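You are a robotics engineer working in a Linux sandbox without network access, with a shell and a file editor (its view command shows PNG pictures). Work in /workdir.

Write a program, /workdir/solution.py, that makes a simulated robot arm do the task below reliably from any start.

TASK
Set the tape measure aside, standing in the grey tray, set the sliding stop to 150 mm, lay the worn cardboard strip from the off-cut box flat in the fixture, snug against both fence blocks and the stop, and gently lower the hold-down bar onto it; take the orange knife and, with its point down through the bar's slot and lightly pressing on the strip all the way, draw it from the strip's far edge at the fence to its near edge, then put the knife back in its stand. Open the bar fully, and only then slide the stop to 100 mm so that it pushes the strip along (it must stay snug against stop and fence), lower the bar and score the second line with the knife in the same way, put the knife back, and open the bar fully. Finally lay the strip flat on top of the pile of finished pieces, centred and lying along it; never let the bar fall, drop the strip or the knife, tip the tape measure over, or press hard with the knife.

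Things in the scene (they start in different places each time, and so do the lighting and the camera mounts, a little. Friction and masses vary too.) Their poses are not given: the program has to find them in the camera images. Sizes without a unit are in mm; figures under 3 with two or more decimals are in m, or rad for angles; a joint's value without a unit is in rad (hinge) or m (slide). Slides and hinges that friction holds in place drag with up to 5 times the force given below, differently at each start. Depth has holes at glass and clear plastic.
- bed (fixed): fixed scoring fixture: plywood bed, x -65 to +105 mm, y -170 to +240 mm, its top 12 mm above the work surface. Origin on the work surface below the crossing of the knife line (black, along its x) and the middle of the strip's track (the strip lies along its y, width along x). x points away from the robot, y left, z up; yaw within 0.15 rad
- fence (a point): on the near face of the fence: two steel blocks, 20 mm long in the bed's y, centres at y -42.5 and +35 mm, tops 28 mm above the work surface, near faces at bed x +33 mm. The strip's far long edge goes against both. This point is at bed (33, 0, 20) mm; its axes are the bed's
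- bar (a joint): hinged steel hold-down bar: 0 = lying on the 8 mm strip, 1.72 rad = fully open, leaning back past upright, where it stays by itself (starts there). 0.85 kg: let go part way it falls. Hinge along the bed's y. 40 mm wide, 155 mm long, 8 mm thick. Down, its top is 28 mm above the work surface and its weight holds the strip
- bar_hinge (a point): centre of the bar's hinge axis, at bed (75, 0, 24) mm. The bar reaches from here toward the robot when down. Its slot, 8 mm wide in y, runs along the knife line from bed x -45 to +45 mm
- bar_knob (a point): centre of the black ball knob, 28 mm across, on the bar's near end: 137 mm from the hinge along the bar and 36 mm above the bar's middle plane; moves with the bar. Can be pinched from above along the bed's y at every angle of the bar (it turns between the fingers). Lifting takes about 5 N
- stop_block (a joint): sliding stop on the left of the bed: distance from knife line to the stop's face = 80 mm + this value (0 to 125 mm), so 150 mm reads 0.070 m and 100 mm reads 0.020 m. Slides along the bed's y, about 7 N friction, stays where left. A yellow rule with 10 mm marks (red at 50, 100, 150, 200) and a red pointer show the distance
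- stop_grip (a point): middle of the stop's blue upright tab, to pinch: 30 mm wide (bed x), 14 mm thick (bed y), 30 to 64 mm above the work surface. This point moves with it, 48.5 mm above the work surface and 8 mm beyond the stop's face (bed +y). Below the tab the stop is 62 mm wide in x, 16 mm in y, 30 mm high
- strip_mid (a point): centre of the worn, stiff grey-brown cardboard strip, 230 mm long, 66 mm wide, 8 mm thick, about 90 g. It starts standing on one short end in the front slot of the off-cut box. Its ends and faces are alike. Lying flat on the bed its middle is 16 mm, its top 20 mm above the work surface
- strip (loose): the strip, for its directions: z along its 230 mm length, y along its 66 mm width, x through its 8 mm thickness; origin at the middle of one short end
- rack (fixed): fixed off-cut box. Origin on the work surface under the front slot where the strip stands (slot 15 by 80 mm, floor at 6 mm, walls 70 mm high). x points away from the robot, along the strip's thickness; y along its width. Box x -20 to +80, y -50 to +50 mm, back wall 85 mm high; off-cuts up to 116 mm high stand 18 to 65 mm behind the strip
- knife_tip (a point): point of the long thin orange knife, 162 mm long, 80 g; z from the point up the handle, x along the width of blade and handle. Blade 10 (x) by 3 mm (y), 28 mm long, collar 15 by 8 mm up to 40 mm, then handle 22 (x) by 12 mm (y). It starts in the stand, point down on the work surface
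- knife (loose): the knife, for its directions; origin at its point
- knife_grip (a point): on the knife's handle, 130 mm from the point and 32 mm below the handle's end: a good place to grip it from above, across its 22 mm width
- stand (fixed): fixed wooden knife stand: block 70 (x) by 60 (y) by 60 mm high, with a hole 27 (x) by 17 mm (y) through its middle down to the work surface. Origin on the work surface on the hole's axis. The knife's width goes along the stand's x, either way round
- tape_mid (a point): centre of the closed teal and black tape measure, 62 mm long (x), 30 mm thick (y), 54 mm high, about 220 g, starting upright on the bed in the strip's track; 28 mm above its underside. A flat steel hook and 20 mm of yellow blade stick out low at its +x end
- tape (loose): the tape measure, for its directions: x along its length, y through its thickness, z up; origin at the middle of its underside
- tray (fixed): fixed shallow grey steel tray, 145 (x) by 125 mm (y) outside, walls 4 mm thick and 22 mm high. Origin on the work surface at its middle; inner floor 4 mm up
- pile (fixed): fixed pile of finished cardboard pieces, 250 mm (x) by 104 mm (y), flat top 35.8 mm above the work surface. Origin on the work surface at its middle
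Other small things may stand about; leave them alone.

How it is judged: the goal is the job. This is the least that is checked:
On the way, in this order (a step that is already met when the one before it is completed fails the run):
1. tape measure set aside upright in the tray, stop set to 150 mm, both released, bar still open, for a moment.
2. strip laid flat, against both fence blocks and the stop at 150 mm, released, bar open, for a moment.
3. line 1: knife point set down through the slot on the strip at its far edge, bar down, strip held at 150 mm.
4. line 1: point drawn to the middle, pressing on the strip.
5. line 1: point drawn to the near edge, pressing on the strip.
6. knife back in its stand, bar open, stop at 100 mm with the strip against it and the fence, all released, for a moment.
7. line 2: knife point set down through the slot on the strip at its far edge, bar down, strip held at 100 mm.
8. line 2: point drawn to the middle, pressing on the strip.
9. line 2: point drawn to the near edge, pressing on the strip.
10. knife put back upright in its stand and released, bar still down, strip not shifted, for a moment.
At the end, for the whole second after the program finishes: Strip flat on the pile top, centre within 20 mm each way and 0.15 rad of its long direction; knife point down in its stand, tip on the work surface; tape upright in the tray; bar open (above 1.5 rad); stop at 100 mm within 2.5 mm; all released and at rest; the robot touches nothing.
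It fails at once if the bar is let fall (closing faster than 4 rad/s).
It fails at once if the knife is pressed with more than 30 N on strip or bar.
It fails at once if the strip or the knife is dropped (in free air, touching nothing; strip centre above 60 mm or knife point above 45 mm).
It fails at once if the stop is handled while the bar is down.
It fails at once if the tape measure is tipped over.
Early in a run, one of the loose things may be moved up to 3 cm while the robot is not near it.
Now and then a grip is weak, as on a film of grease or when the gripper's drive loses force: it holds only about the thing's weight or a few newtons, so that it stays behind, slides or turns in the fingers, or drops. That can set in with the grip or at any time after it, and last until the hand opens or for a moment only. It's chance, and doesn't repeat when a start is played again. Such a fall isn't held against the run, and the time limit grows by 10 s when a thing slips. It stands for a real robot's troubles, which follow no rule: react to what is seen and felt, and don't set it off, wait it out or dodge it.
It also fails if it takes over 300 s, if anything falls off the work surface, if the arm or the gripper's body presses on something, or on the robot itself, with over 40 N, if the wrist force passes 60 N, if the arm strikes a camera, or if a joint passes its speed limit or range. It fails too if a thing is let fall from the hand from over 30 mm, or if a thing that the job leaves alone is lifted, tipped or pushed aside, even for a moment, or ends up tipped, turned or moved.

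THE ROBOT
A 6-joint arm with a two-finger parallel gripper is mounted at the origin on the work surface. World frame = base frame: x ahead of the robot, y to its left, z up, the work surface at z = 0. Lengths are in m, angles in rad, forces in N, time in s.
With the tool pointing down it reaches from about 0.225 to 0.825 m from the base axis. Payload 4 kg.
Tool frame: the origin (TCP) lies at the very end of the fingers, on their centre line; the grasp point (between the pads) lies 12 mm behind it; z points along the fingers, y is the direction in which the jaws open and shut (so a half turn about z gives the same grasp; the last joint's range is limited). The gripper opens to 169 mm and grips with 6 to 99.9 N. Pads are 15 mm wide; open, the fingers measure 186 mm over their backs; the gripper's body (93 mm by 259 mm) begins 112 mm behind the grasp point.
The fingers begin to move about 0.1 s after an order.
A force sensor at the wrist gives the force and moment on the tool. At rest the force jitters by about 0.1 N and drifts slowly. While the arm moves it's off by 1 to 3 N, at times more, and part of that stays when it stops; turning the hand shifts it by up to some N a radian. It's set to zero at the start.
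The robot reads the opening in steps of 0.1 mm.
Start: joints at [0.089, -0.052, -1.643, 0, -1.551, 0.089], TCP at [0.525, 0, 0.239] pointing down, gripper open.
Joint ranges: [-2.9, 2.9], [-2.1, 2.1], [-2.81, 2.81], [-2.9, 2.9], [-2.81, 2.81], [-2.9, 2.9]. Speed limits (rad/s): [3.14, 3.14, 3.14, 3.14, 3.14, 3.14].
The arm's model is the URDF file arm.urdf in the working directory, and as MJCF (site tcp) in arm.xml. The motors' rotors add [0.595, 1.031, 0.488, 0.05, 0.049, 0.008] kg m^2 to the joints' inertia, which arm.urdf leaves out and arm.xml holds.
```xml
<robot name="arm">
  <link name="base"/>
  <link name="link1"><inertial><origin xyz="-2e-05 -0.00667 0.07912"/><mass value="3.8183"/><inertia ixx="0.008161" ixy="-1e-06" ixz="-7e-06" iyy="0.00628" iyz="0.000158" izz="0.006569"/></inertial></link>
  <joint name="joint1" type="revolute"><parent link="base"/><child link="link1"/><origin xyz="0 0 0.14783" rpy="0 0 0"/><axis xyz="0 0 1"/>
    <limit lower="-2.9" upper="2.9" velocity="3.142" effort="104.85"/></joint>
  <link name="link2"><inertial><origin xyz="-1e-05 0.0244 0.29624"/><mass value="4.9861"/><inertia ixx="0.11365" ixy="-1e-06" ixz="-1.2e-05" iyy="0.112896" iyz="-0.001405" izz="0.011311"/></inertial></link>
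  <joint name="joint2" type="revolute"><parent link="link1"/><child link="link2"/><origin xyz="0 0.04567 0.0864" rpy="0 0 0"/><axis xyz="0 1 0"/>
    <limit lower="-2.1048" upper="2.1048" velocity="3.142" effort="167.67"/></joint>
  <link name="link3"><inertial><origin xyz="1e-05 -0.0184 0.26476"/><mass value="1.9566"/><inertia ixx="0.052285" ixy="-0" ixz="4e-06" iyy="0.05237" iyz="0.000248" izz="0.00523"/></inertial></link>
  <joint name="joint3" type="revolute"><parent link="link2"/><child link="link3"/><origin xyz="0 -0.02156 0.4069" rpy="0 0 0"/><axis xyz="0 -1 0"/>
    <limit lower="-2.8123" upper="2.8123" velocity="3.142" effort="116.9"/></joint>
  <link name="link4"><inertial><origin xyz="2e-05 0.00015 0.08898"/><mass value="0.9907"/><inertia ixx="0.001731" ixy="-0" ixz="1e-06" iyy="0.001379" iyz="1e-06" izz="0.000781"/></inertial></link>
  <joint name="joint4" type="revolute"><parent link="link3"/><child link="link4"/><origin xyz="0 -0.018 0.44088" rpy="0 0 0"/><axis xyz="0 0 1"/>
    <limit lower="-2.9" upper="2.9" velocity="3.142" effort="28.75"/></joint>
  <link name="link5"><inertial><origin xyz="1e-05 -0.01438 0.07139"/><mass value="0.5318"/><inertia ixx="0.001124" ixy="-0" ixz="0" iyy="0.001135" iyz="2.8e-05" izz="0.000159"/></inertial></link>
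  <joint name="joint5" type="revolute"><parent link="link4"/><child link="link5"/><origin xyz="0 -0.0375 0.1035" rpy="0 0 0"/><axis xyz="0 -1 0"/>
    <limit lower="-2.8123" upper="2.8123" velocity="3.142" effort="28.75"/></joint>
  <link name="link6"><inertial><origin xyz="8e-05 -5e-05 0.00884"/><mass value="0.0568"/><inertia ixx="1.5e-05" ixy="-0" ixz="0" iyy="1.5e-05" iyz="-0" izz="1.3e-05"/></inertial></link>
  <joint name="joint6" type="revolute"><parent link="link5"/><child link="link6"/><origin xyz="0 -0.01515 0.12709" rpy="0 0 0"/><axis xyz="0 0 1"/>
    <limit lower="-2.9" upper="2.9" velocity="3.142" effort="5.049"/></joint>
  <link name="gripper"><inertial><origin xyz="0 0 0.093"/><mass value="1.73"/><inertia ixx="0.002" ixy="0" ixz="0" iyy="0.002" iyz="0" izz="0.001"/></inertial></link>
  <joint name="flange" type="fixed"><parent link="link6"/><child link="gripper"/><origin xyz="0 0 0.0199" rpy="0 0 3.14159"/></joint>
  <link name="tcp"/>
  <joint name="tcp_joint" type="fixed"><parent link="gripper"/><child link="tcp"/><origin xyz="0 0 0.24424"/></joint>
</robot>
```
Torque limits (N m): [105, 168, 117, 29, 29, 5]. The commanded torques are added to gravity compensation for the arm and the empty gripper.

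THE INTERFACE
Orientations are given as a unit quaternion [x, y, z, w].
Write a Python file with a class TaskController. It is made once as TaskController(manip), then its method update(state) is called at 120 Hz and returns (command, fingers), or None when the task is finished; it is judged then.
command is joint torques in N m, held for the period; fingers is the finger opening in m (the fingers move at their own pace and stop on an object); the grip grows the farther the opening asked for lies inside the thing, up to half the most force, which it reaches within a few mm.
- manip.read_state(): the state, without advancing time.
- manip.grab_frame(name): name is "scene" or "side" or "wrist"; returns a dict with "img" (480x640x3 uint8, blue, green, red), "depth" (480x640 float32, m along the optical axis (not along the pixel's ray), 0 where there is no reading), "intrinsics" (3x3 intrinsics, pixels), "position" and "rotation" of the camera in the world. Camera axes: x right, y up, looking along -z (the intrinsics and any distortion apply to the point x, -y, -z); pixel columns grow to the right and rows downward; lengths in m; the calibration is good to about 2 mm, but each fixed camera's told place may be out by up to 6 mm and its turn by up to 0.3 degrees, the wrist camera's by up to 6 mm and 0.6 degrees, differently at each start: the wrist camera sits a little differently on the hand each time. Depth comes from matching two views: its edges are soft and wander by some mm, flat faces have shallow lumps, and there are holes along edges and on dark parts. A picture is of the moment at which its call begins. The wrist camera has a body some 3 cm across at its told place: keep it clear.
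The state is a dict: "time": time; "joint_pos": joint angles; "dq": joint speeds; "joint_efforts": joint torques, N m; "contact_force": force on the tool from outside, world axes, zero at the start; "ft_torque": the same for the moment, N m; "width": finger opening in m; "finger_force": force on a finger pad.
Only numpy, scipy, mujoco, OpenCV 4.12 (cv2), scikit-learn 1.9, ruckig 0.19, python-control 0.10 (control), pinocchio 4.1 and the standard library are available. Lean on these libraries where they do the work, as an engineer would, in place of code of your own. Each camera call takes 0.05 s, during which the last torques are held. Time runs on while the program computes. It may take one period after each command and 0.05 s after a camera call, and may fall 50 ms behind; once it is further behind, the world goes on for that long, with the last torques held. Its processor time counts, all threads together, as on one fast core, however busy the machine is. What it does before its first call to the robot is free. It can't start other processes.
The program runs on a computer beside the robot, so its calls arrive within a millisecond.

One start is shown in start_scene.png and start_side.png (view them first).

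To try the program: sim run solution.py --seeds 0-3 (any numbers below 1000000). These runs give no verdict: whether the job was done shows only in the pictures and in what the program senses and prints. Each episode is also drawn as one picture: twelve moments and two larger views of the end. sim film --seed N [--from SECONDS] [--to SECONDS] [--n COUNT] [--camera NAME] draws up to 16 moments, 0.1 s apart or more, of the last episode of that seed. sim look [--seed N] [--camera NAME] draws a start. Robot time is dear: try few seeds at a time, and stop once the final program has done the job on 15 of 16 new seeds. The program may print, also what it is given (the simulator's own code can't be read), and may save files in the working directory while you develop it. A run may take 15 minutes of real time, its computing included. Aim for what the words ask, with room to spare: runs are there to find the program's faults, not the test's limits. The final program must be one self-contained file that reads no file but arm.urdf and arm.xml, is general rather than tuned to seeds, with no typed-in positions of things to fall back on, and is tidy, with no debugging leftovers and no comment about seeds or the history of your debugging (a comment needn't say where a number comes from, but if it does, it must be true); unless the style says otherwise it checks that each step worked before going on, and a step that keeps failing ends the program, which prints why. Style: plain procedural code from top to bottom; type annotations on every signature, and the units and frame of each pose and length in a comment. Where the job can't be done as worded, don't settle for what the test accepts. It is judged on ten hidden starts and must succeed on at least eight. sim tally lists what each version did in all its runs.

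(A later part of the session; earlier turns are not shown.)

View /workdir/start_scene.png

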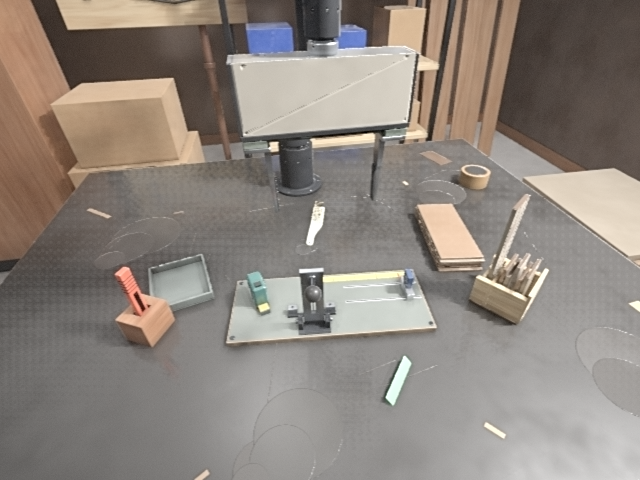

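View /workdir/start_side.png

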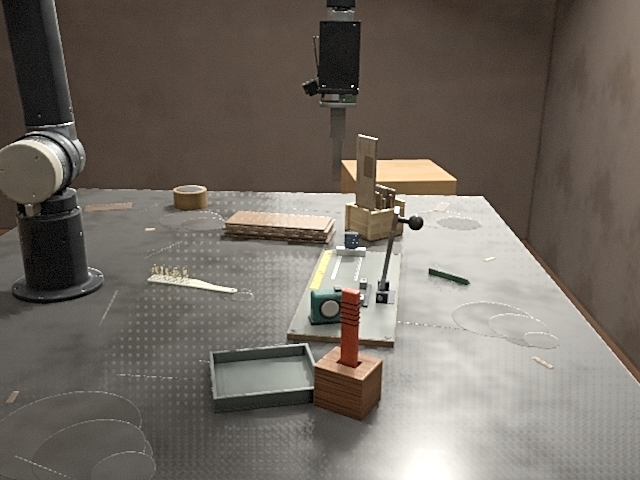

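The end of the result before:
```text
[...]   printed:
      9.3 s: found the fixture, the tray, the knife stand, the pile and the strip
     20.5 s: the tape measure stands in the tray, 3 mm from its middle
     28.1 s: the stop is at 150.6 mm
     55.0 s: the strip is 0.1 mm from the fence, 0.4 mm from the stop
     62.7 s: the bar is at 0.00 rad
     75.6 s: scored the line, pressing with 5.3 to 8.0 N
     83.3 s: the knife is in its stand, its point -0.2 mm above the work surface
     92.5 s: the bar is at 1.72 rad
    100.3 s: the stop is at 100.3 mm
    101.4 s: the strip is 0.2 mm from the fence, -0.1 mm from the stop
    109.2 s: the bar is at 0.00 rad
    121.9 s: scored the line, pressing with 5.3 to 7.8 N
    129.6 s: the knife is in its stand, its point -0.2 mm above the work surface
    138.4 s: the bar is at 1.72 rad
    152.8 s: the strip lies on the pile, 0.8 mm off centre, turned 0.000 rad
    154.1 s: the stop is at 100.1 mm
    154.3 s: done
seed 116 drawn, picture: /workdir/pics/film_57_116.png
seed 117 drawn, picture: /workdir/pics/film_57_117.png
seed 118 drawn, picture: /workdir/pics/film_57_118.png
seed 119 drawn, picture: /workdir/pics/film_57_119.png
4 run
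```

```bash
cd /workdir && sim run solution.py --seeds 120-123 2>&1 | tail -150; python dev/ends.py 120 121 122 123; md5sum solution.py
```

```text
seed 120: ran (148.81 s, 1.01 s of it while the program computed)
  peaks (forces smoothed over 0.04 s; joint_speed as a share of its limit): {'wrist_N': 14.64, 'joint_speed': 0.67}
  printed:
      9.3 s: found the fixture, the tray, the knife stand, the pile and the strip
     19.6 s: the tape measure stands in the tray, 1 mm from its middle
     27.2 s: the stop is at 150.3 mm
     48.8 s: the strip is 0.8 mm from the fence, 0.5 mm from the stop
     56.5 s: the bar is at 0.00 rad
     69.4 s: scored the line, pressing with 5.2 to 8.0 N
     77.0 s: the knife is in its stand, its point 0.4 mm above the work surface
     86.1 s: the bar is at 1.72 rad
     93.9 s: the stop is at 100.4 mm
     95.0 s: the strip is 1.0 mm from the fence, 0.3 mm from the stop
    102.8 s: the bar is at 0.00 rad
    115.3 s: scored the line, pressing with 5.2 to 7.9 N
    122.9 s: the knife is in its stand, its point 0.4 mm above the work surface
    131.8 s: the bar is at 1.72 rad
    146.0 s: the strip lies on the pile, 2.1 mm off centre, turned 0.003 rad
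    147.3 s: the stop is at 100.3 mm
    147.5 s: done
seed 121: ran (162.66 s, 0.98 s of it while the program computed)
  peaks (forces smoothed over 0.04 s; joint_speed as a share of its limit): {'wrist_N': 13.63, 'joint_speed': 0.67}
  printed:
      9.4 s: found the fixture, the tray, the knife stand, the pile and the strip
     19.4 s: the tape measure stands in the tray, 1 mm from its middle
     27.6 s: the stop is at 150.7 mm
     49.0 s: the strip is 0.9 mm from the fence, 0.2 mm from the stop
     56.7 s: the bar is at 0.00 rad
     61.4 s: the grip gave way while lifting: putting the thing back
     72.6 s: the grip is weak: gripping afresh
     78.8 s: scored the line, pressing with 5.4 to 8.1 N
     86.5 s: the knife is in its stand, its point 0.0 mm above the work surface
     95.7 s: the bar is at 1.72 rad
    103.5 s: the stop is at 100.5 mm
    104.6 s: the strip is 1.0 mm from the fence, 0.3 mm from the stop
    112.3 s: the bar is at 0.00 rad
    122.8 s: the grip is weak: gripping afresh
    129.0 s: scored the line, pressing with 5.6 to 8.0 N
    136.7 s: the knife is in its stand, its point -0.0 mm above the work surface
    145.5 s: the bar is at 1.72 rad
    159.8 s: the strip lies on the pile, 0.3 mm off centre, turned 0.004 rad
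    161.1 s: the stop is at 100.5 mm
    161.4 s: done
seed 122: ran (109.95 s, 0.78 s of it while the program computed)
  peaks (forces smoothed over 0.04 s; joint_speed as a share of its limit): {'wrist_N': 11.2, 'joint_speed': 0.68}
  printed:
      9.3 s: found the fixture, the tray, the knife stand, the pile and the strip
     22.4 s: the grip gave way while lifting: putting the thing back
     33.7 s: the tape measure stands in the tray, 1 mm from its middle
     41.6 s: the stop is at 150.6 mm
     67.8 s: the strip is 0.1 mm from the fence, 0.5 mm from the stop
     75.5 s: the bar is at 0.00 rad
    108.7 s: giving up: the line could not be scored and the knife put back
seed 123: ran (153.4 s, 1.07 s of it while the program computed)
  peaks (forces smoothed over 0.04 s; joint_speed as a share of its limit): {'wrist_N': 13.59, 'joint_speed': 0.68}
  printed:
      9.3 s: found the fixture, the tray, the knife stand, the pile and the strip
     19.6 s: the tape measure stands in the tray, 0 mm from its middle
     27.9 s: the stop is at 150.5 mm
     54.0 s: the strip is 0.2 mm from the fence, 0.5 mm from the stop
     61.8 s: the bar is at -0.00 rad
     74.4 s: scored the line, pressing with 5.3 to 8.4 N
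     81.8 s: the knife is in its stand, its point -0.4 mm above the work surface
     90.8 s: the bar is at 1.73 rad
     98.6 s: the stop is at 100.5 mm
     99.8 s: the strip is -0.0 mm from the fence, -0.5 mm from the stop
    107.5 s: the bar is at -0.00 rad
    119.9 s: scored the line, pressing with 5.4 to 7.9 N
    127.3 s: the knife is in its stand, its point -0.3 mm above the work surface
    136.1 s: the bar is at 1.73 rad
    150.6 s: the strip lies on the pile, 1.3 mm off centre, turned 0.001 rad
    151.8 s: the stop is at 100.7 mm
    152.1 s: done
seed 120 drawn, picture: /workdir/pics/film_61_120.png
seed 121 drawn, picture: /workdir/pics/film_61_121.png
seed 122 drawn, picture: /workdir/pics/film_61_122.png
seed 123 drawn, picture: /workdir/pics/film_61_123.png
4 run
44673e157e4079c00f7a86d45200c292  solution.py
```

```bash
cd /workdir && cp pics/a.png pics/c.png; sim film --seed 122 --from 76.5 --to 84 --n 16 --camera side; sim film --seed 122 --from 76.5 --to 84 --n 16 --camera wrist; sim film --seed 121 --from 68 --to 79 --n 16 --camera wrist;  sim film --seed 121 --from 68 --to 79 --n 16 --camera side
```

```text
picture: /workdir/pics/part_8_122.png
picture: /workdir/pics/part_9_122.png
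picture: /workdir/pics/part_10_121.png
picture: /workdir/pics/part_11_121.png
```

View /workdir/pics/part_8_122.png

View /workdir/pics/part_9_122.png

View /workdir/pics/part_11_121.png

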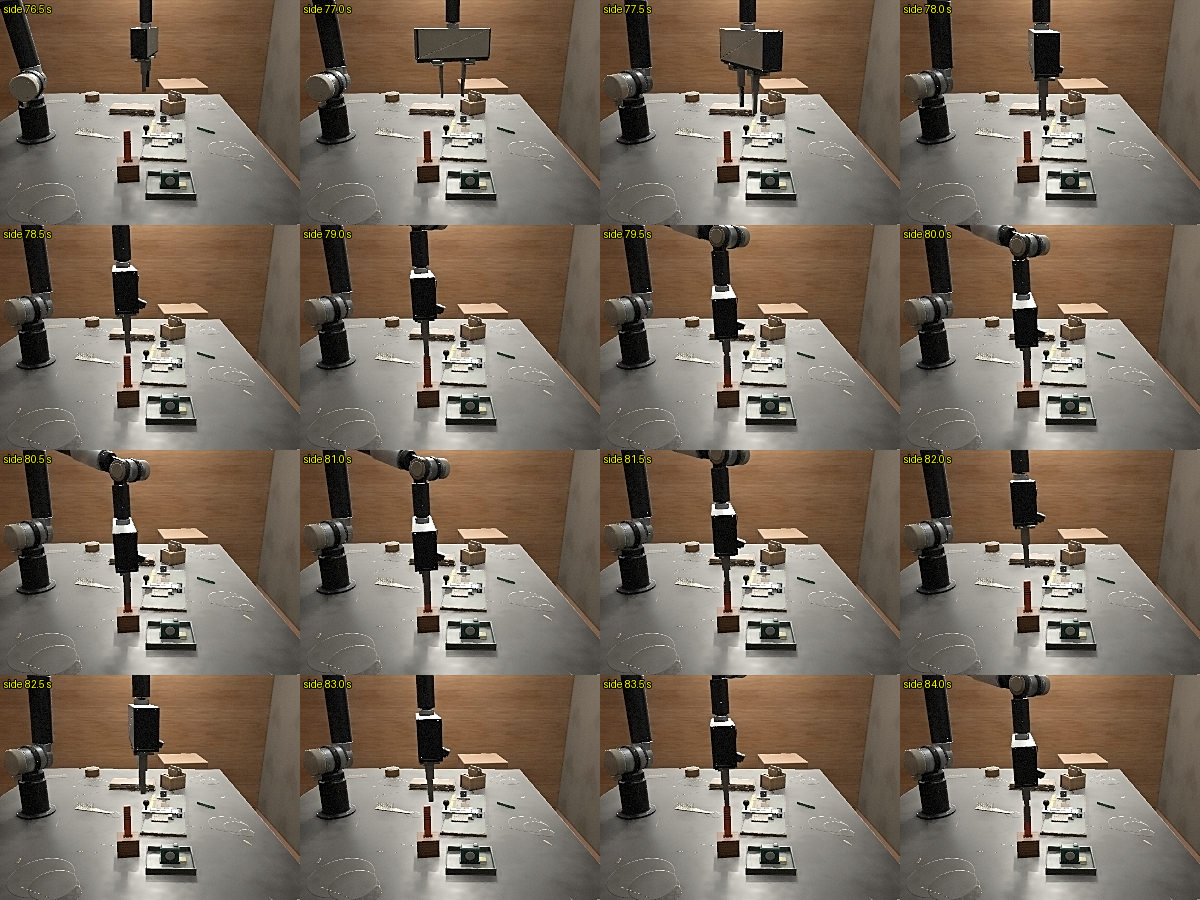

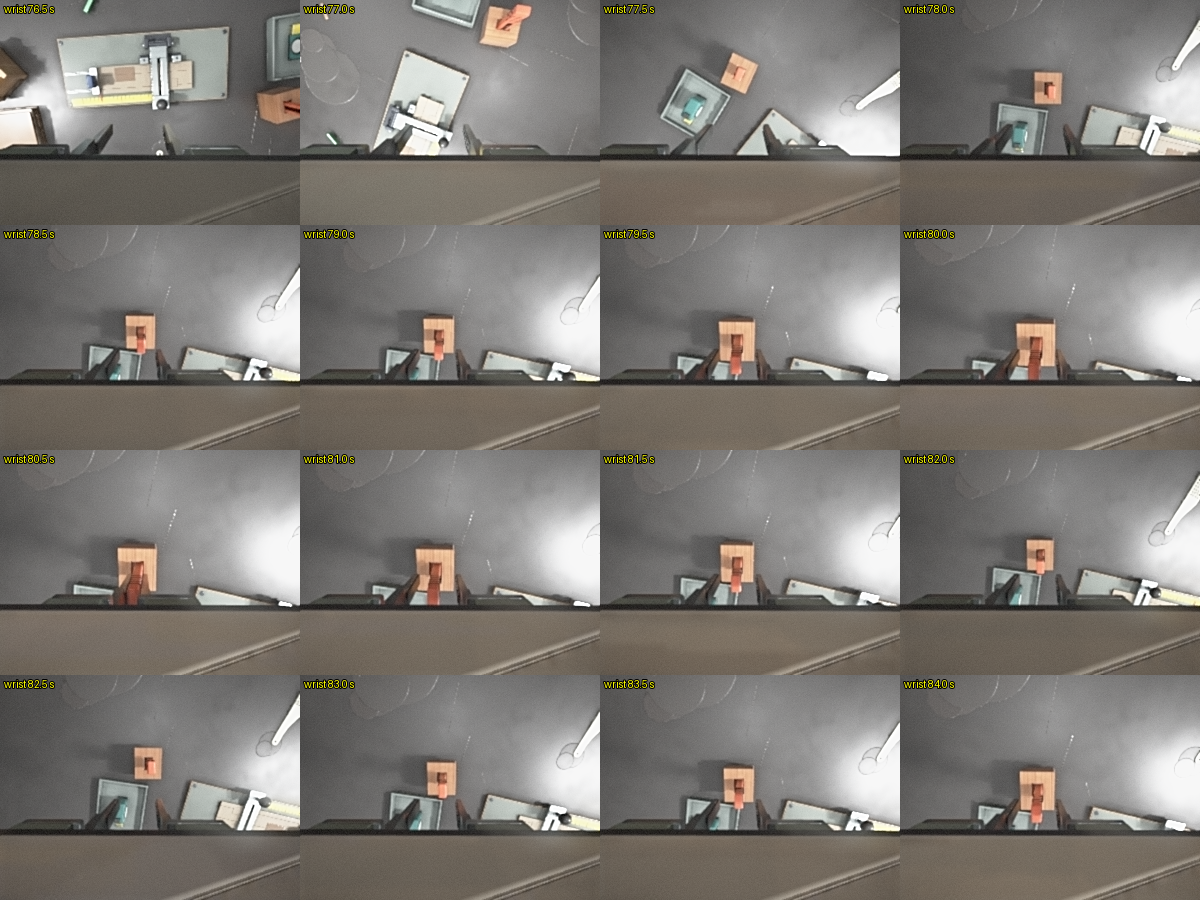

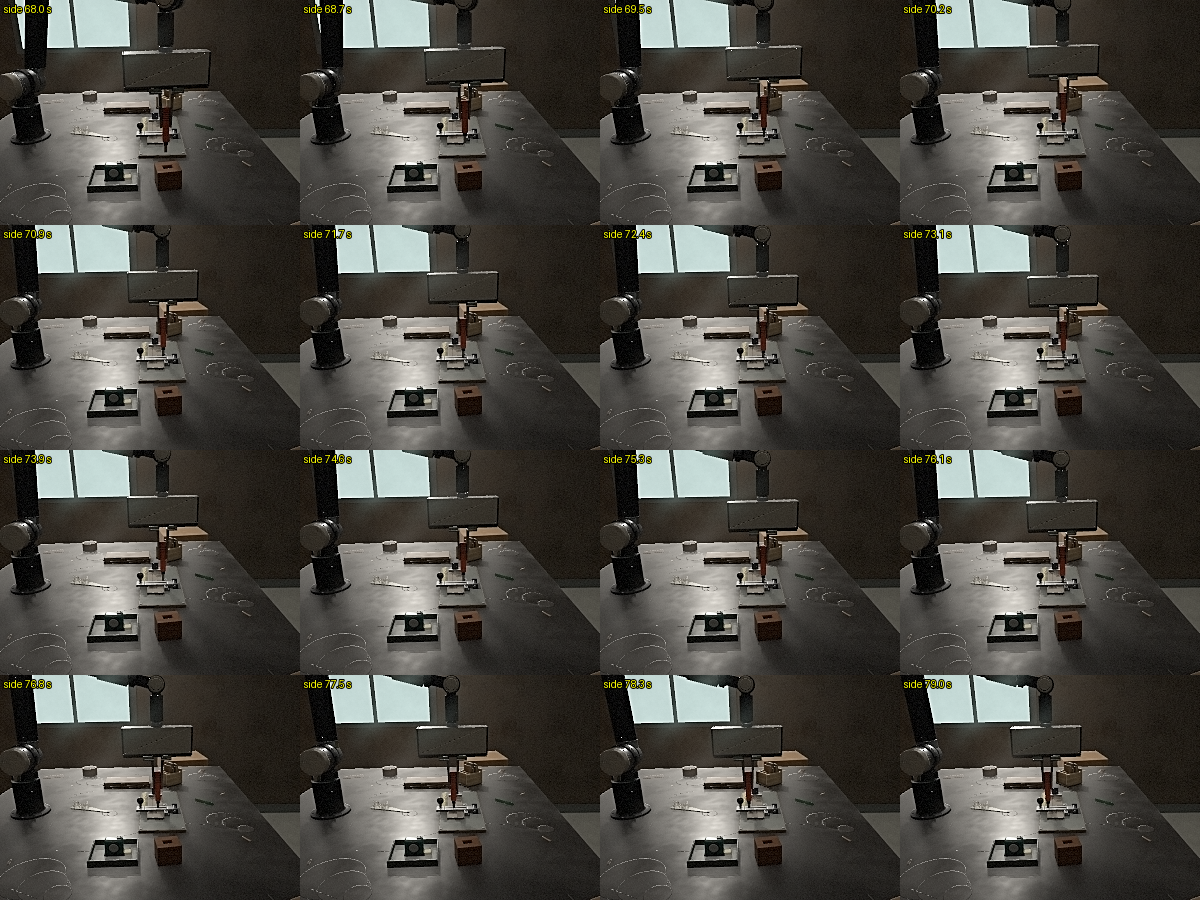

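```bash
cd /workdir && cat > dev/t12.py <<'E'
from lib import *
import os
for d in sorted(glob.glob('dev/data/r2[6-9]???_*')):
    r=d[-4:];F=[pickle.load(open(n,'rb')) for n in frames(r)[:9]]
    new=d>'dev/data/r29';tv=F[6 if new else 5];mount=tv['mount'];pts=[]
    class M:
        def __init__(s,f): s.f=f
        def grab_frame(s,n): return s.f
    for f in F[:2]:
        v=run(look_fixed(Robot(M(f),{},np.zeros(6),0),''));pts.append(v.points[v.smooth & within_reach(v.points) & (v.points[..., 2] < 0.225)])
    c=search_top(np.vstack(pts),STAND_SIZE,STAND_TOP,'s');v=develop(tv,mount);out=[]
    for t in (0,np.pi/2):
        p=fit_block(v,c@at(yaw=t),STAND_SIZE,STAND_TOP,0,.018)
        if p is None: out.append(None);continue
        e,n=trace_outline(v,p,STAND_SIZE,STAND_TOP,0,.009);m=outline_misfit(e,n,p,STAND_SIZE)
        out.append((round(heading(p),2),len(e),round(float(np.median(abs(m)))*1e3,1),round(float(np.mean(abs(m)))*1e3,1),np.abs(n).sum(0).tolist()))
    loc=transform(inverse(c),v.points[v.smooth&(abs(v.points[...,2]-STAND_TOP)<.004)&near(v.points,c[:3,3],.06)])
    rc,sz=bounding_rectangle(loc)
    print(r,out,'rect',round(heading(rc),2),(sz*1e3).round(1))
E
python dev/t12.py
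```

View /workdir/pics/b.png

View /workdir/pics/c.png

View /workdir/pics/part_10_121.png

```text
998d [(-0.22, 103, 0.2, 0.4, [42.0, 61.0]), (1.34, 59, 0.6, 1.1, [29.0, 30.0])] rect -0.01 [68.9 58.9]
9ee8 [(-0.27, 100, 0.2, 0.4, [41.0, 59.0]), (1.31, 59, 0.2, 0.8, [30.0, 29.0])] rect -0.05 [69.3 59.4]
f5fe [(-0.02, 92, 0.2, 0.3, [41.0, 51.0]), (1.55, 58, 0.2, 0.7, [29.0, 29.0])] rect -0.11 [68.1 58.2]
f7d3 [(0.36, 82, 0.2, 0.5, [37.0, 45.0]), (1.94, 60, 0.2, 1.5, [34.0, 26.0])] rect -0.05 [70.1 57.7]
adba [(-0.25, 103, 0.6, 0.5, [41.0, 62.0]), (1.32, 76, 0.6, 2.6, [47.0, 29.0])] rect -0.03 [69.7 59.1]
0fa7 [(-0.16, 104, 0.2, 0.4, [42.0, 62.0]), (1.41, 59, 0.2, 0.9, [30.0, 29.0])] rect -0.06 [69.1 59.3]
46f1 [(0.09, 104, 0.2, 0.3, [42.0, 62.0]), None] rect -0.03 [68.7 58.2]
060c [(-0.0, 87, 0.2, 0.5, [41.0, 46.0]), (1.57, 56, 0.6, 0.5, [26.0, 30.0])] rect 0.02 [69.  57.9]
3bea [(-0.03, 94, 0.2, 0.4, [41.0, 53.0]), (1.54, 63, 0.6, 1.4, [33.0, 30.0])] rect -0.15 [69.1 58.7]
ac8e [(-0.36, 103, 0.2, 0.4, [41.0, 62.0]), (1.22, 62, 0.2, 1.3, [33.0, 29.0])] rect 0.07 [69.5 58.7]
0fcd [(0.24, 86, 0.2, 0.4, [41.0, 45.0]), (1.82, 61, 0.2, 1.1, [30.0, 31.0])] rect 0.06 [70.2 58. ]
0dbf [(0.24, 86, 0.2, 0.4, [41.0, 45.0]), (1.81, 66, 0.2, 1.6, [35.0, 31.0])] rect 0.03 [69.4 58.5]
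53bc [(0.44, 103, 0.2, 0.3, [41.0, 62.0]), (1.99, 84, 2.4, 3.2, [52.0, 32.0])] rect 0.02 [68. 59.]
08dc [(0.43, 103, 0.2, 0.3, [41.0, 62.0]), None] rect 0.02 [68.4 57.3]
18e5 [(0.25, 87, 0.2, 0.3, [42.0, 45.0]), (1.83, 57, 0.2, 0.5, [27.0, 30.0])] rect 0.04 [68.8 57.5]
3127 [(0.03, 103, 0.2, 0.4, [42.0, 61.0]), (1.61, 56, 0.2, 0.4, [26.0, 30.0])] rect -0.07 [69.2 58.5]
7efc [(0.19, 104, 0.2, 0.4, [42.0, 62.0]), (1.74, 81, 2.1, 3.1, [52.0, 29.0])] rect 0.07 [69.6 58.8]
2516 [(1.37, 57, 0.2, 0.6, [28.0, 29.0]), (2.94, 104, 0.2, 0.3, [42.0, 62.0])] rect -1.56 [69.2 59. ]
2a14 [(-0.28, 95, 0.2, 0.4, [40.0, 55.0]), (1.28, 59, 0.2, 0.8, [29.0, 30.0])] rect -0.07 [69.  58.4]
2cd9 [(0.46, 89, 0.2, 0.3, [46.0, 43.0]), (2.03, 59, 0.2, 0.5, [28.0, 31.0])] rect 0.05 [68.8 58.2]
44b6 [(0.41, 87, 0.2, 0.3, [42.0, 45.0]), (1.98, 56, 0.2, 0.3, [26.0, 30.0])] rect -0.01 [68.8 59. ]
2582 [(0.46, 103, 0.2, 0.3, [41.0, 62.0]), (2.03, 57, 0.2, 0.3, [26.0, 31.0])] rect 0.04 [69.  57.4]
a493 [(-0.02, 88, 0.2, 0.4, [39.0, 49.0]), (1.55, 55, 0.2, 0.4, [26.0, 29.0])] rect -0.02 [69.3 58.7]
c66c [(0.22, 86, 0.2, 0.3, [41.0, 45.0]), (1.79, 61, 0.2, 0.8, [30.0, 31.0])] rect 0.02 [68.  58.6]
edb7 [(-0.1, 92, 0.2, 0.4, [40.0, 52.0]), (1.48, 61, 0.2, 1.1, [31.0, 30.0])] rect 0.0 [70.1 59.1]
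```

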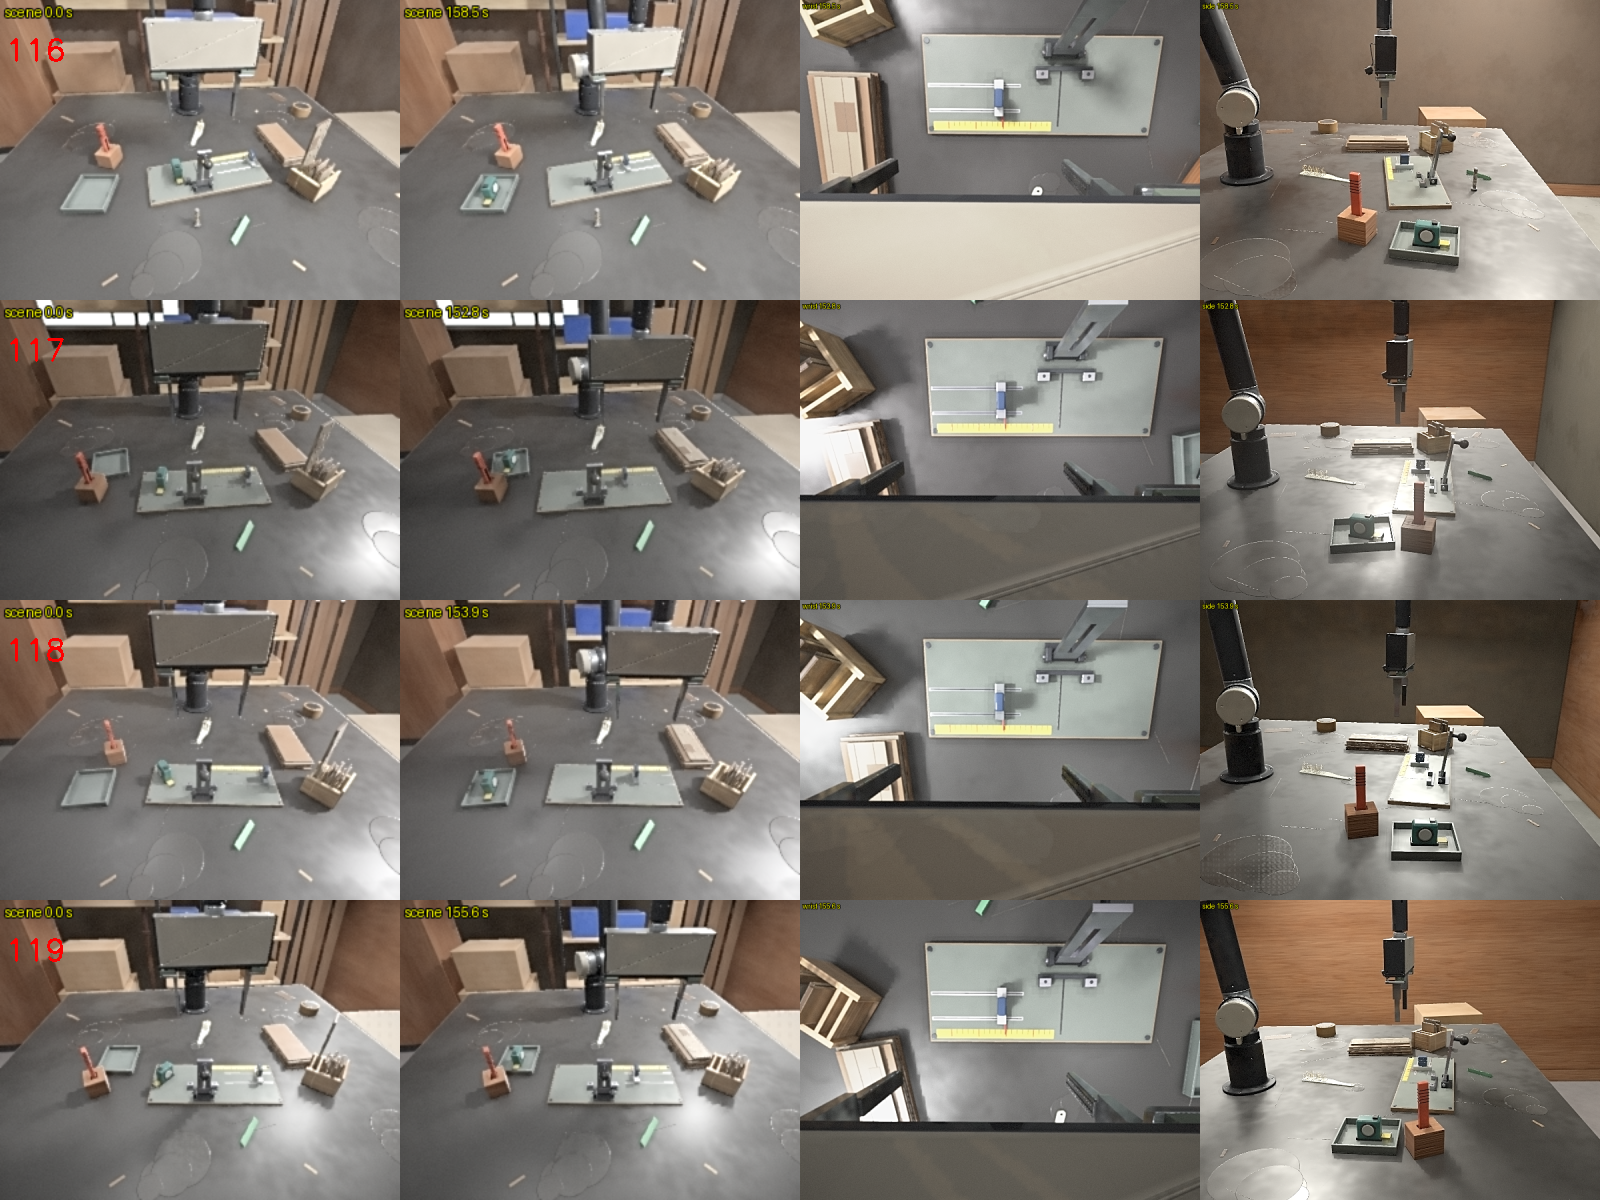

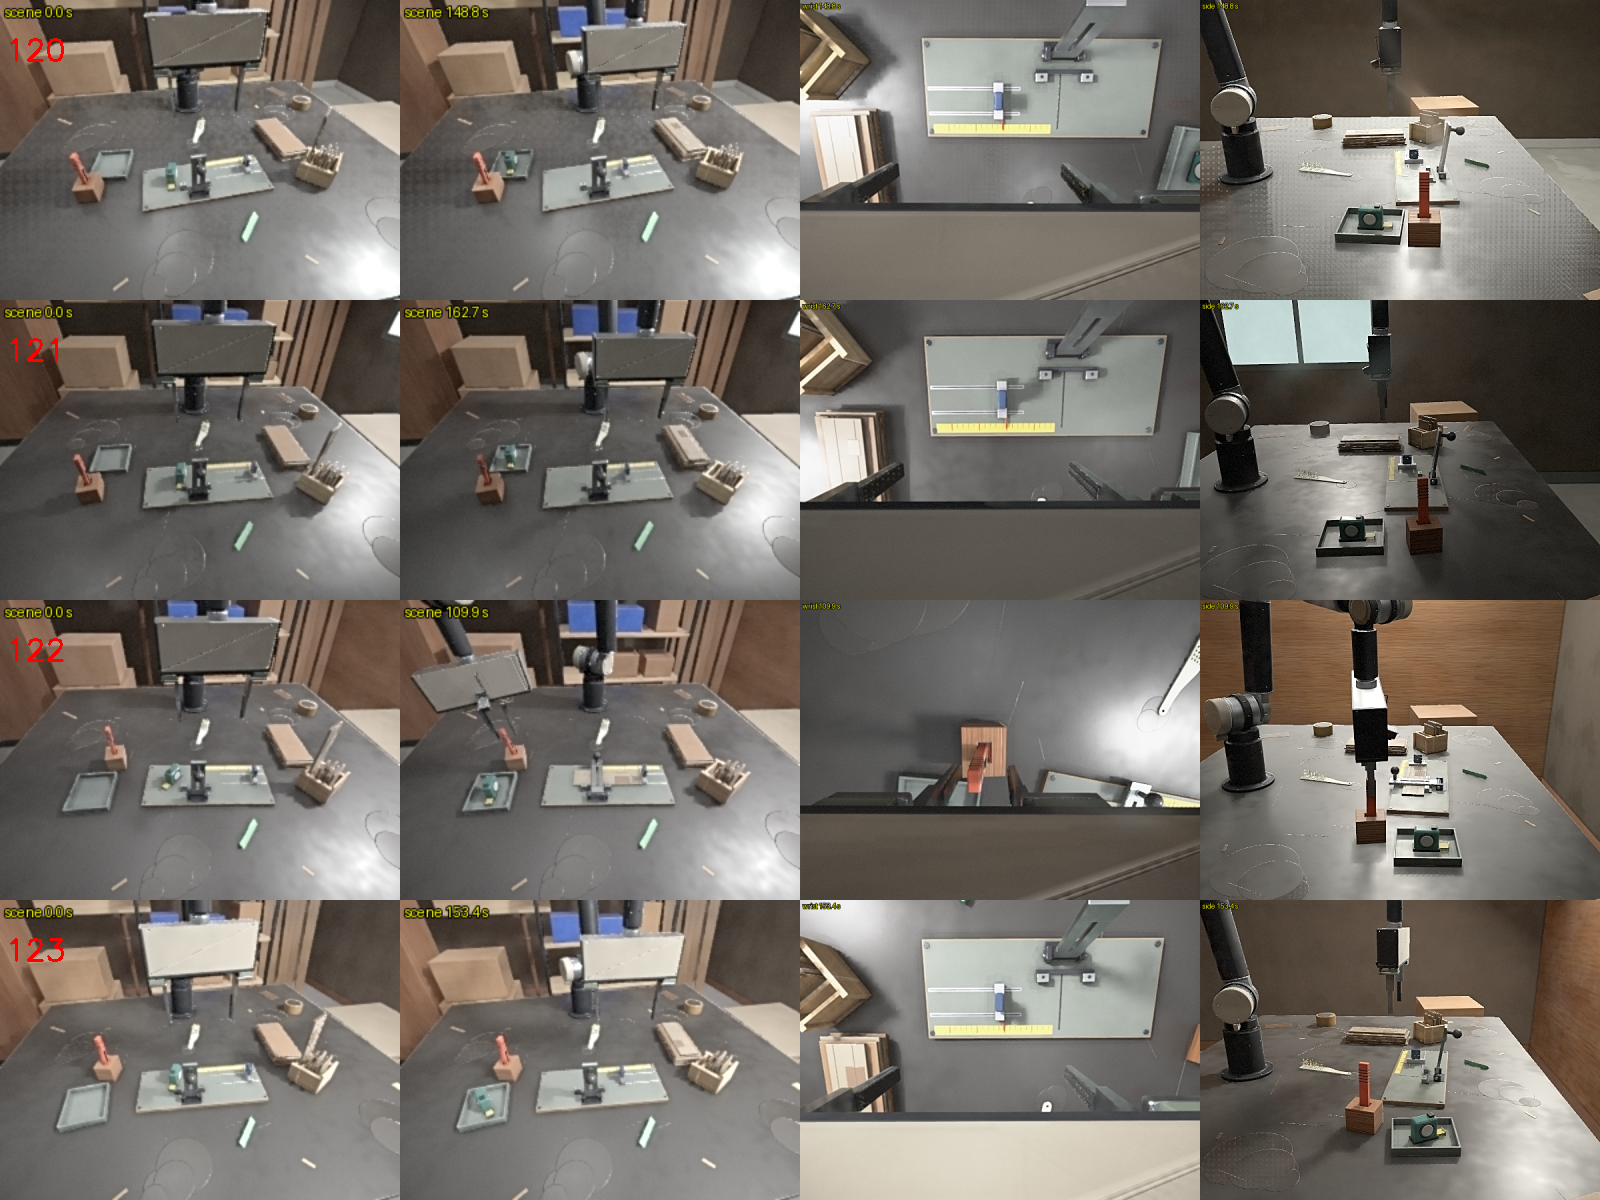

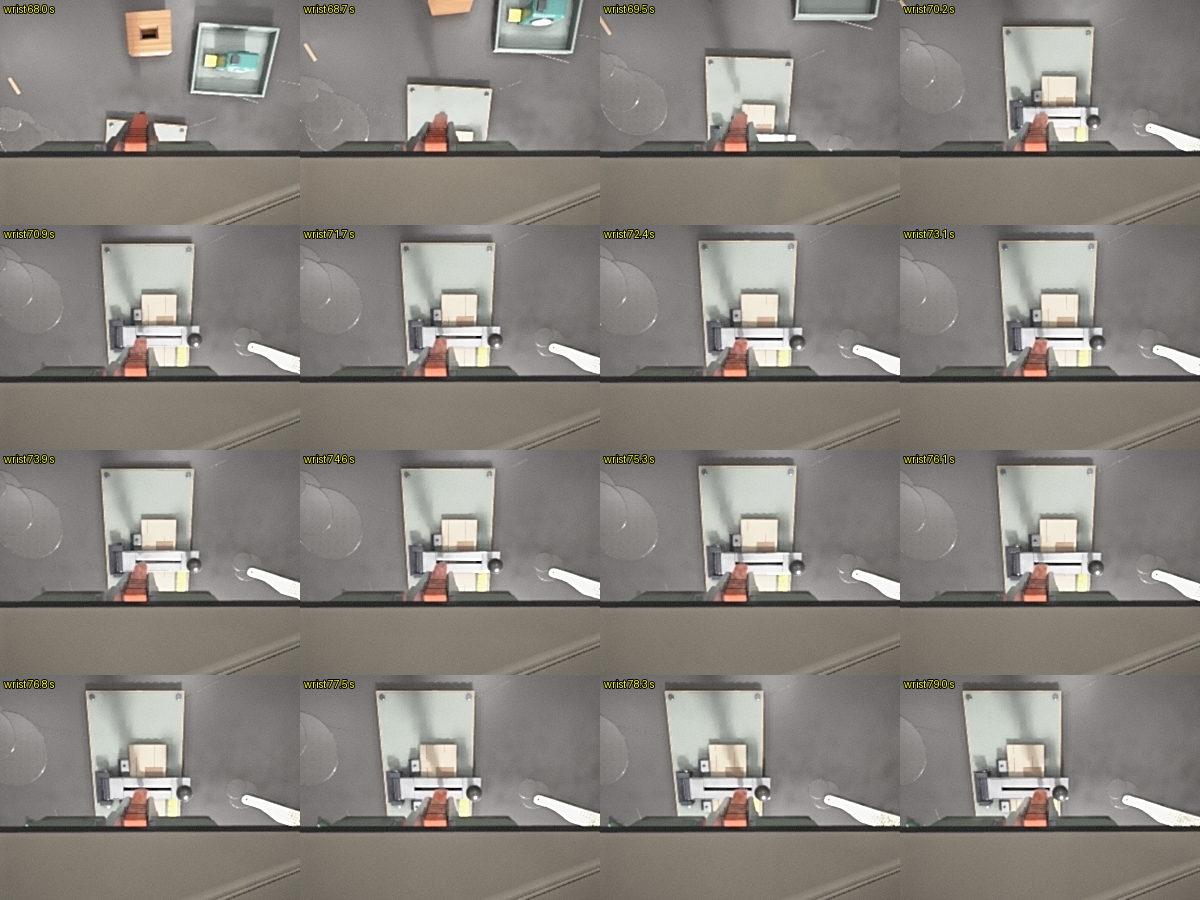

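```bash
cd /workdir && cp solution.py dev/v_validated.py && PYTHONPATH=dev python - <<'E'
from ed import Ed
e=Ed()
e.rep('''def calibrate(views''','''def lengthwise(view: View, pose: Pose, size: Array, top: float) -> Pose:
    """The coarse pose of a nearly square block of size (m), turned if need be to have its x along the longer side.

    The sides are told apart on its top face, at height top (m).
    """
    face = view.points[view.smooth & (np.abs(view.points[..., 2] - top) < 0.004)]
    face = face[near(face, pose[:3, 3], np.linalg.norm(size) / 2 + 0.014)]
    if len(face) < 100:
        return pose
    yaw = heading(bounding_rectangle(face)[0])
    return pose if abs(wrapped(yaw - heading(pose), np.pi)) < np.pi / 4 else at(*pose[:3, 3], yaw)


def calibrate(views''')
e.rep("fit_block(tray_view, stand, STAND_SIZE,","fit_block(tray_view, lengthwise(tray_view, stand, STAND_SIZE, STAND_TOP), STAND_SIZE,")
e.save()
E
awk 'length>120{print FILENAME": "FNR": "length}' solution.py; diff dev/v_validated.py solution.py
cat > dev/t13.py <<'E'
from lib import *
same=n=0;worst=0
for d in sorted(glob.glob('dev/data/r2[6-9]???_*')):
    r=d[-4:];F=[pickle.load(open(k,'rb')) for k in frames(r)[:9]];tv=F[6 if d>'dev/data/r29' else 5];pts=[]
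    class M:
        def __init__(s,f): s.f=f
        def grab_frame(s,n): return s.f
    for f in F[:2]:
        v=run(look_fixed(Robot(M(f),{},np.zeros(6),0),''));pts.append(v.points[v.smooth & within_reach(v.points) & (v.points[..., 2] < 0.225)])
    c=search_top(np.vstack(pts),STAND_SIZE,STAND_TOP,'s');v=develop(tv,tv['mount'])
    a,b=[lengthwise(v,p,STAND_SIZE,STAND_TOP) for p in (c,c@at(yaw=np.pi/2))];n+=1;same+=a is c
    A,B=[fit_block(v,p,STAND_SIZE,STAND_TOP,0,.018) for p in (a,b)]
    dd=np.linalg.norm(A[:3,3]-B[:3,3])*1e3,abs(wrapped(heading(A)-heading(B),np.pi));worst=np.maximum(worst,dd)
    if a is not c: print(r,'turned',round(heading(c),2),'->',round(heading(A),2))
print(n,'surveys,',same,'unchanged; worst difference between right and wrong coarse guess (mm, rad):',worst)
E
python dev/t13.py
```

```text
676a677,689
> def lengthwise(view: View, pose: Pose, size: Array, top: float) -> Pose:
>     """The coarse pose of a nearly square block of size (m), turned if need be to have its x along the longer side.
> 
>     The sides are told apart on its top face, at height top (m).
>     """
>     face = view.points[view.smooth & (np.abs(view.points[..., 2] - top) < 0.004)]
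>     face = face[near(face, pose[:3, 3], np.linalg.norm(size) / 2 + 0.014)]
>     if len(face) < 100:
>         return pose
>     yaw = heading(bounding_rectangle(face)[0])
>     return pose if abs(wrapped(yaw - heading(pose), np.pi)) < np.pi / 4 else at(*pose[:3, 3], yaw)
> 
> 
995c1008
<     stand = fit_block(tray_view, stand, STAND_SIZE, STAND_TOP, 0.0, 0.018)
---
>     stand = fit_block(tray_view, lengthwise(tray_view, stand, STAND_SIZE, STAND_TOP), STAND_SIZE, STAND_TOP, 0.0, 0.018)
2516 turned 1.36 -> -0.2
25 surveys, 24 unchanged; worst difference between right and wrong coarse guess (mm, rad): [0.0863 0.0058]
```

```bash
cd /workdir && sim run solution.py --seeds 122 2>&1 | tail -40; sim tally
```

```text
seed 122: ran (161.32 s, 1.06 s of it while the program computed)
  peaks (forces smoothed over 0.04 s; joint_speed as a share of its limit): {'wrist_N': 11.25, 'joint_speed': 0.67}
  printed:
      9.3 s: found the fixture, the tray, the knife stand, the pile and the strip
     27.6 s: the tape measure stands in the tray, 1 mm from its middle
     35.6 s: the stop is at 151.0 mm
     62.5 s: the strip is 0.0 mm from the fence, 0.6 mm from the stop
     70.2 s: the bar is at 0.00 rad
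     82.6 s: scored the line, pressing with 5.3 to 8.5 N
     90.0 s: the knife is in its stand, its point 0.5 mm above the work surface
     99.0 s: the bar is at 1.72 rad
    106.7 s: the stop is at 100.8 mm
    107.9 s: the strip is 0.0 mm from the fence, 0.6 mm from the stop
    115.6 s: the bar is at 0.00 rad
    128.0 s: scored the line, pressing with 5.4 to 7.8 N
    135.4 s: the knife is in its stand, its point 0.6 mm above the work surface
    144.1 s: the bar is at 1.72 rad
    158.5 s: the strip lies on the pile, 0.5 mm off centre, turned 0.001 rad
    159.8 s: the stop is at 100.6 mm
    160.0 s: done
seed 122 drawn, picture: /workdir/pics/film_62_122.png
1 run
versions 1-5: 13 runs
version 6, dev/fa.py: 1 runs, on seeds 8; peak wrist force 15 N, highest fall 142 mm, largest shift of a thing to be left alone 0 mm
version 7, dev/fb.py: 1 runs, on seeds 9; peak wrist force 20 N, highest fall 157 mm, largest shift of a thing to be left alone 0 mm
version 8, dev/fc.py: 1 runs, on seeds 10; peak wrist force 13 N, highest fall 196 mm, largest shift of a thing to be left alone 0 mm
version 9, dev/fd.py: 1 runs, on seeds 11; peak wrist force 14 N, highest fall 0 mm, largest shift of a thing to be left alone 0 mm
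version 10, solution.py: 8 runs, on seeds 100-107; peak wrist force 52 N, highest fall 24 mm, largest shift of a thing to be left alone 0 mm
version 11, dev/ff.py: 1 runs, on seeds 105; peak wrist force 13 N, highest fall 0 mm, largest shift of a thing to be left alone 0 mm
version 12, dev/fe.py: 1 runs, on seeds 105; peak wrist force 13 N, highest fall 97 mm, largest shift of a thing to be left alone 0 mm
version 13, solution.py: 4 runs, on seeds 304,306,316,321; peak wrist force 16 N, highest fall 0 mm, largest shift of a thing to be left alone 0 mm
version 14, dev/fg.py: 1 runs, on seeds 316; peak wrist force 16 N, highest fall 0 mm, largest shift of a thing to be left alone 0 mm
version 15, dev/fh.py: 12 runs, on seeds 105,300-303,305,307-311,316; peak wrist force 4 N, highest fall 0 mm, largest shift of a thing to be left alone 0 mm
version 16, solution.py: 17 runs, on seeds 108-123,316; peak wrist force 15 N, highest fall 0 mm, largest shift of a thing to be left alone 0 mm
version 17, solution.py as it stands: 1 runs, on seeds 122; peak wrist force 11 N, highest fall 0 mm, largest shift of a thing to be left alone 0 mm
```

View /workdir/pics/film_62_122.png

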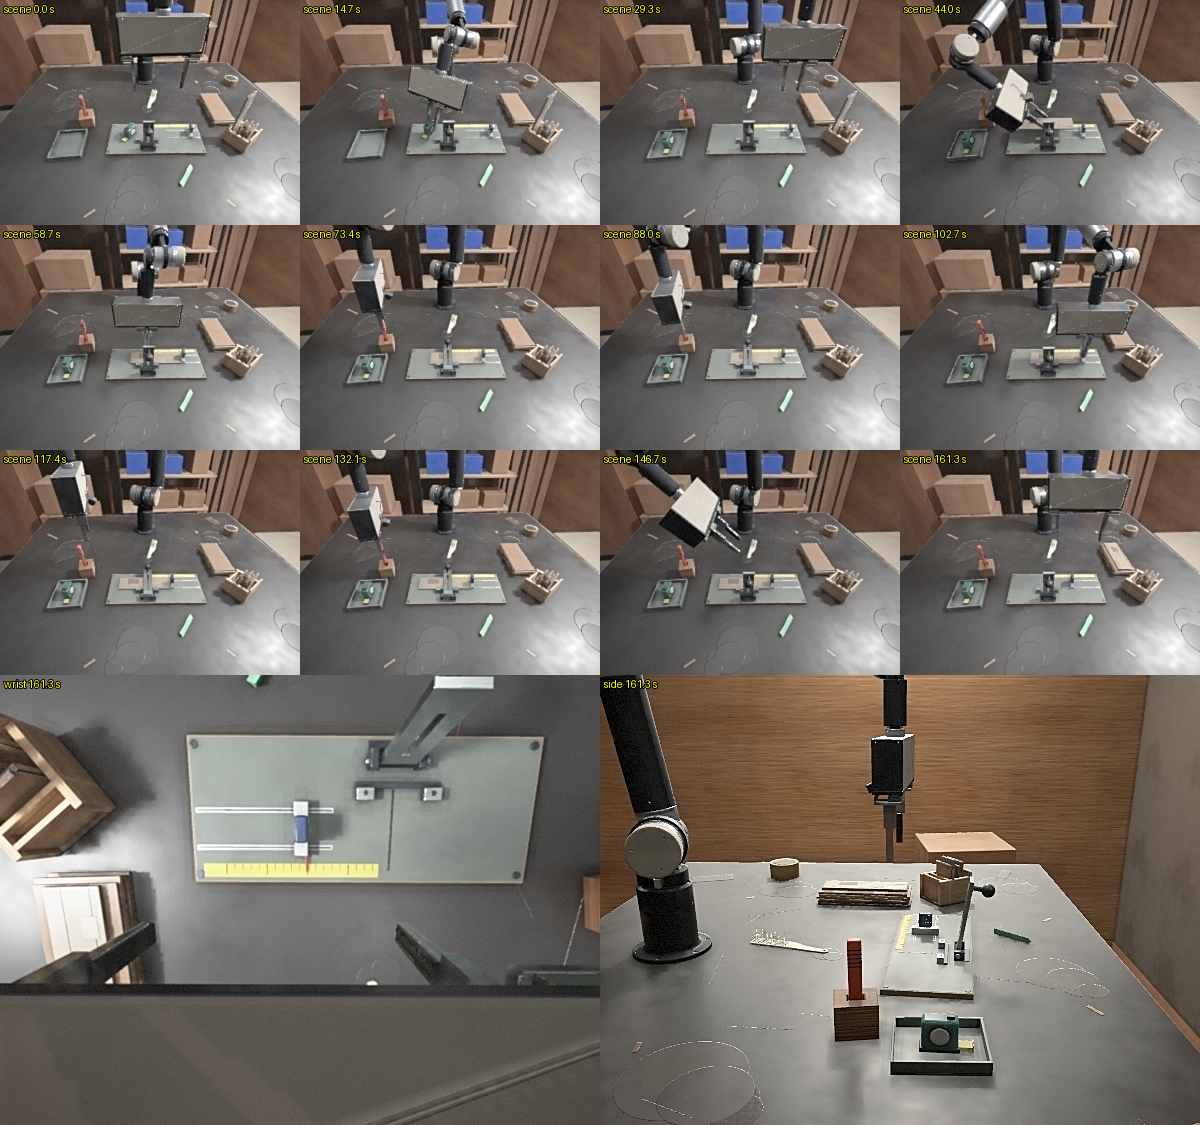

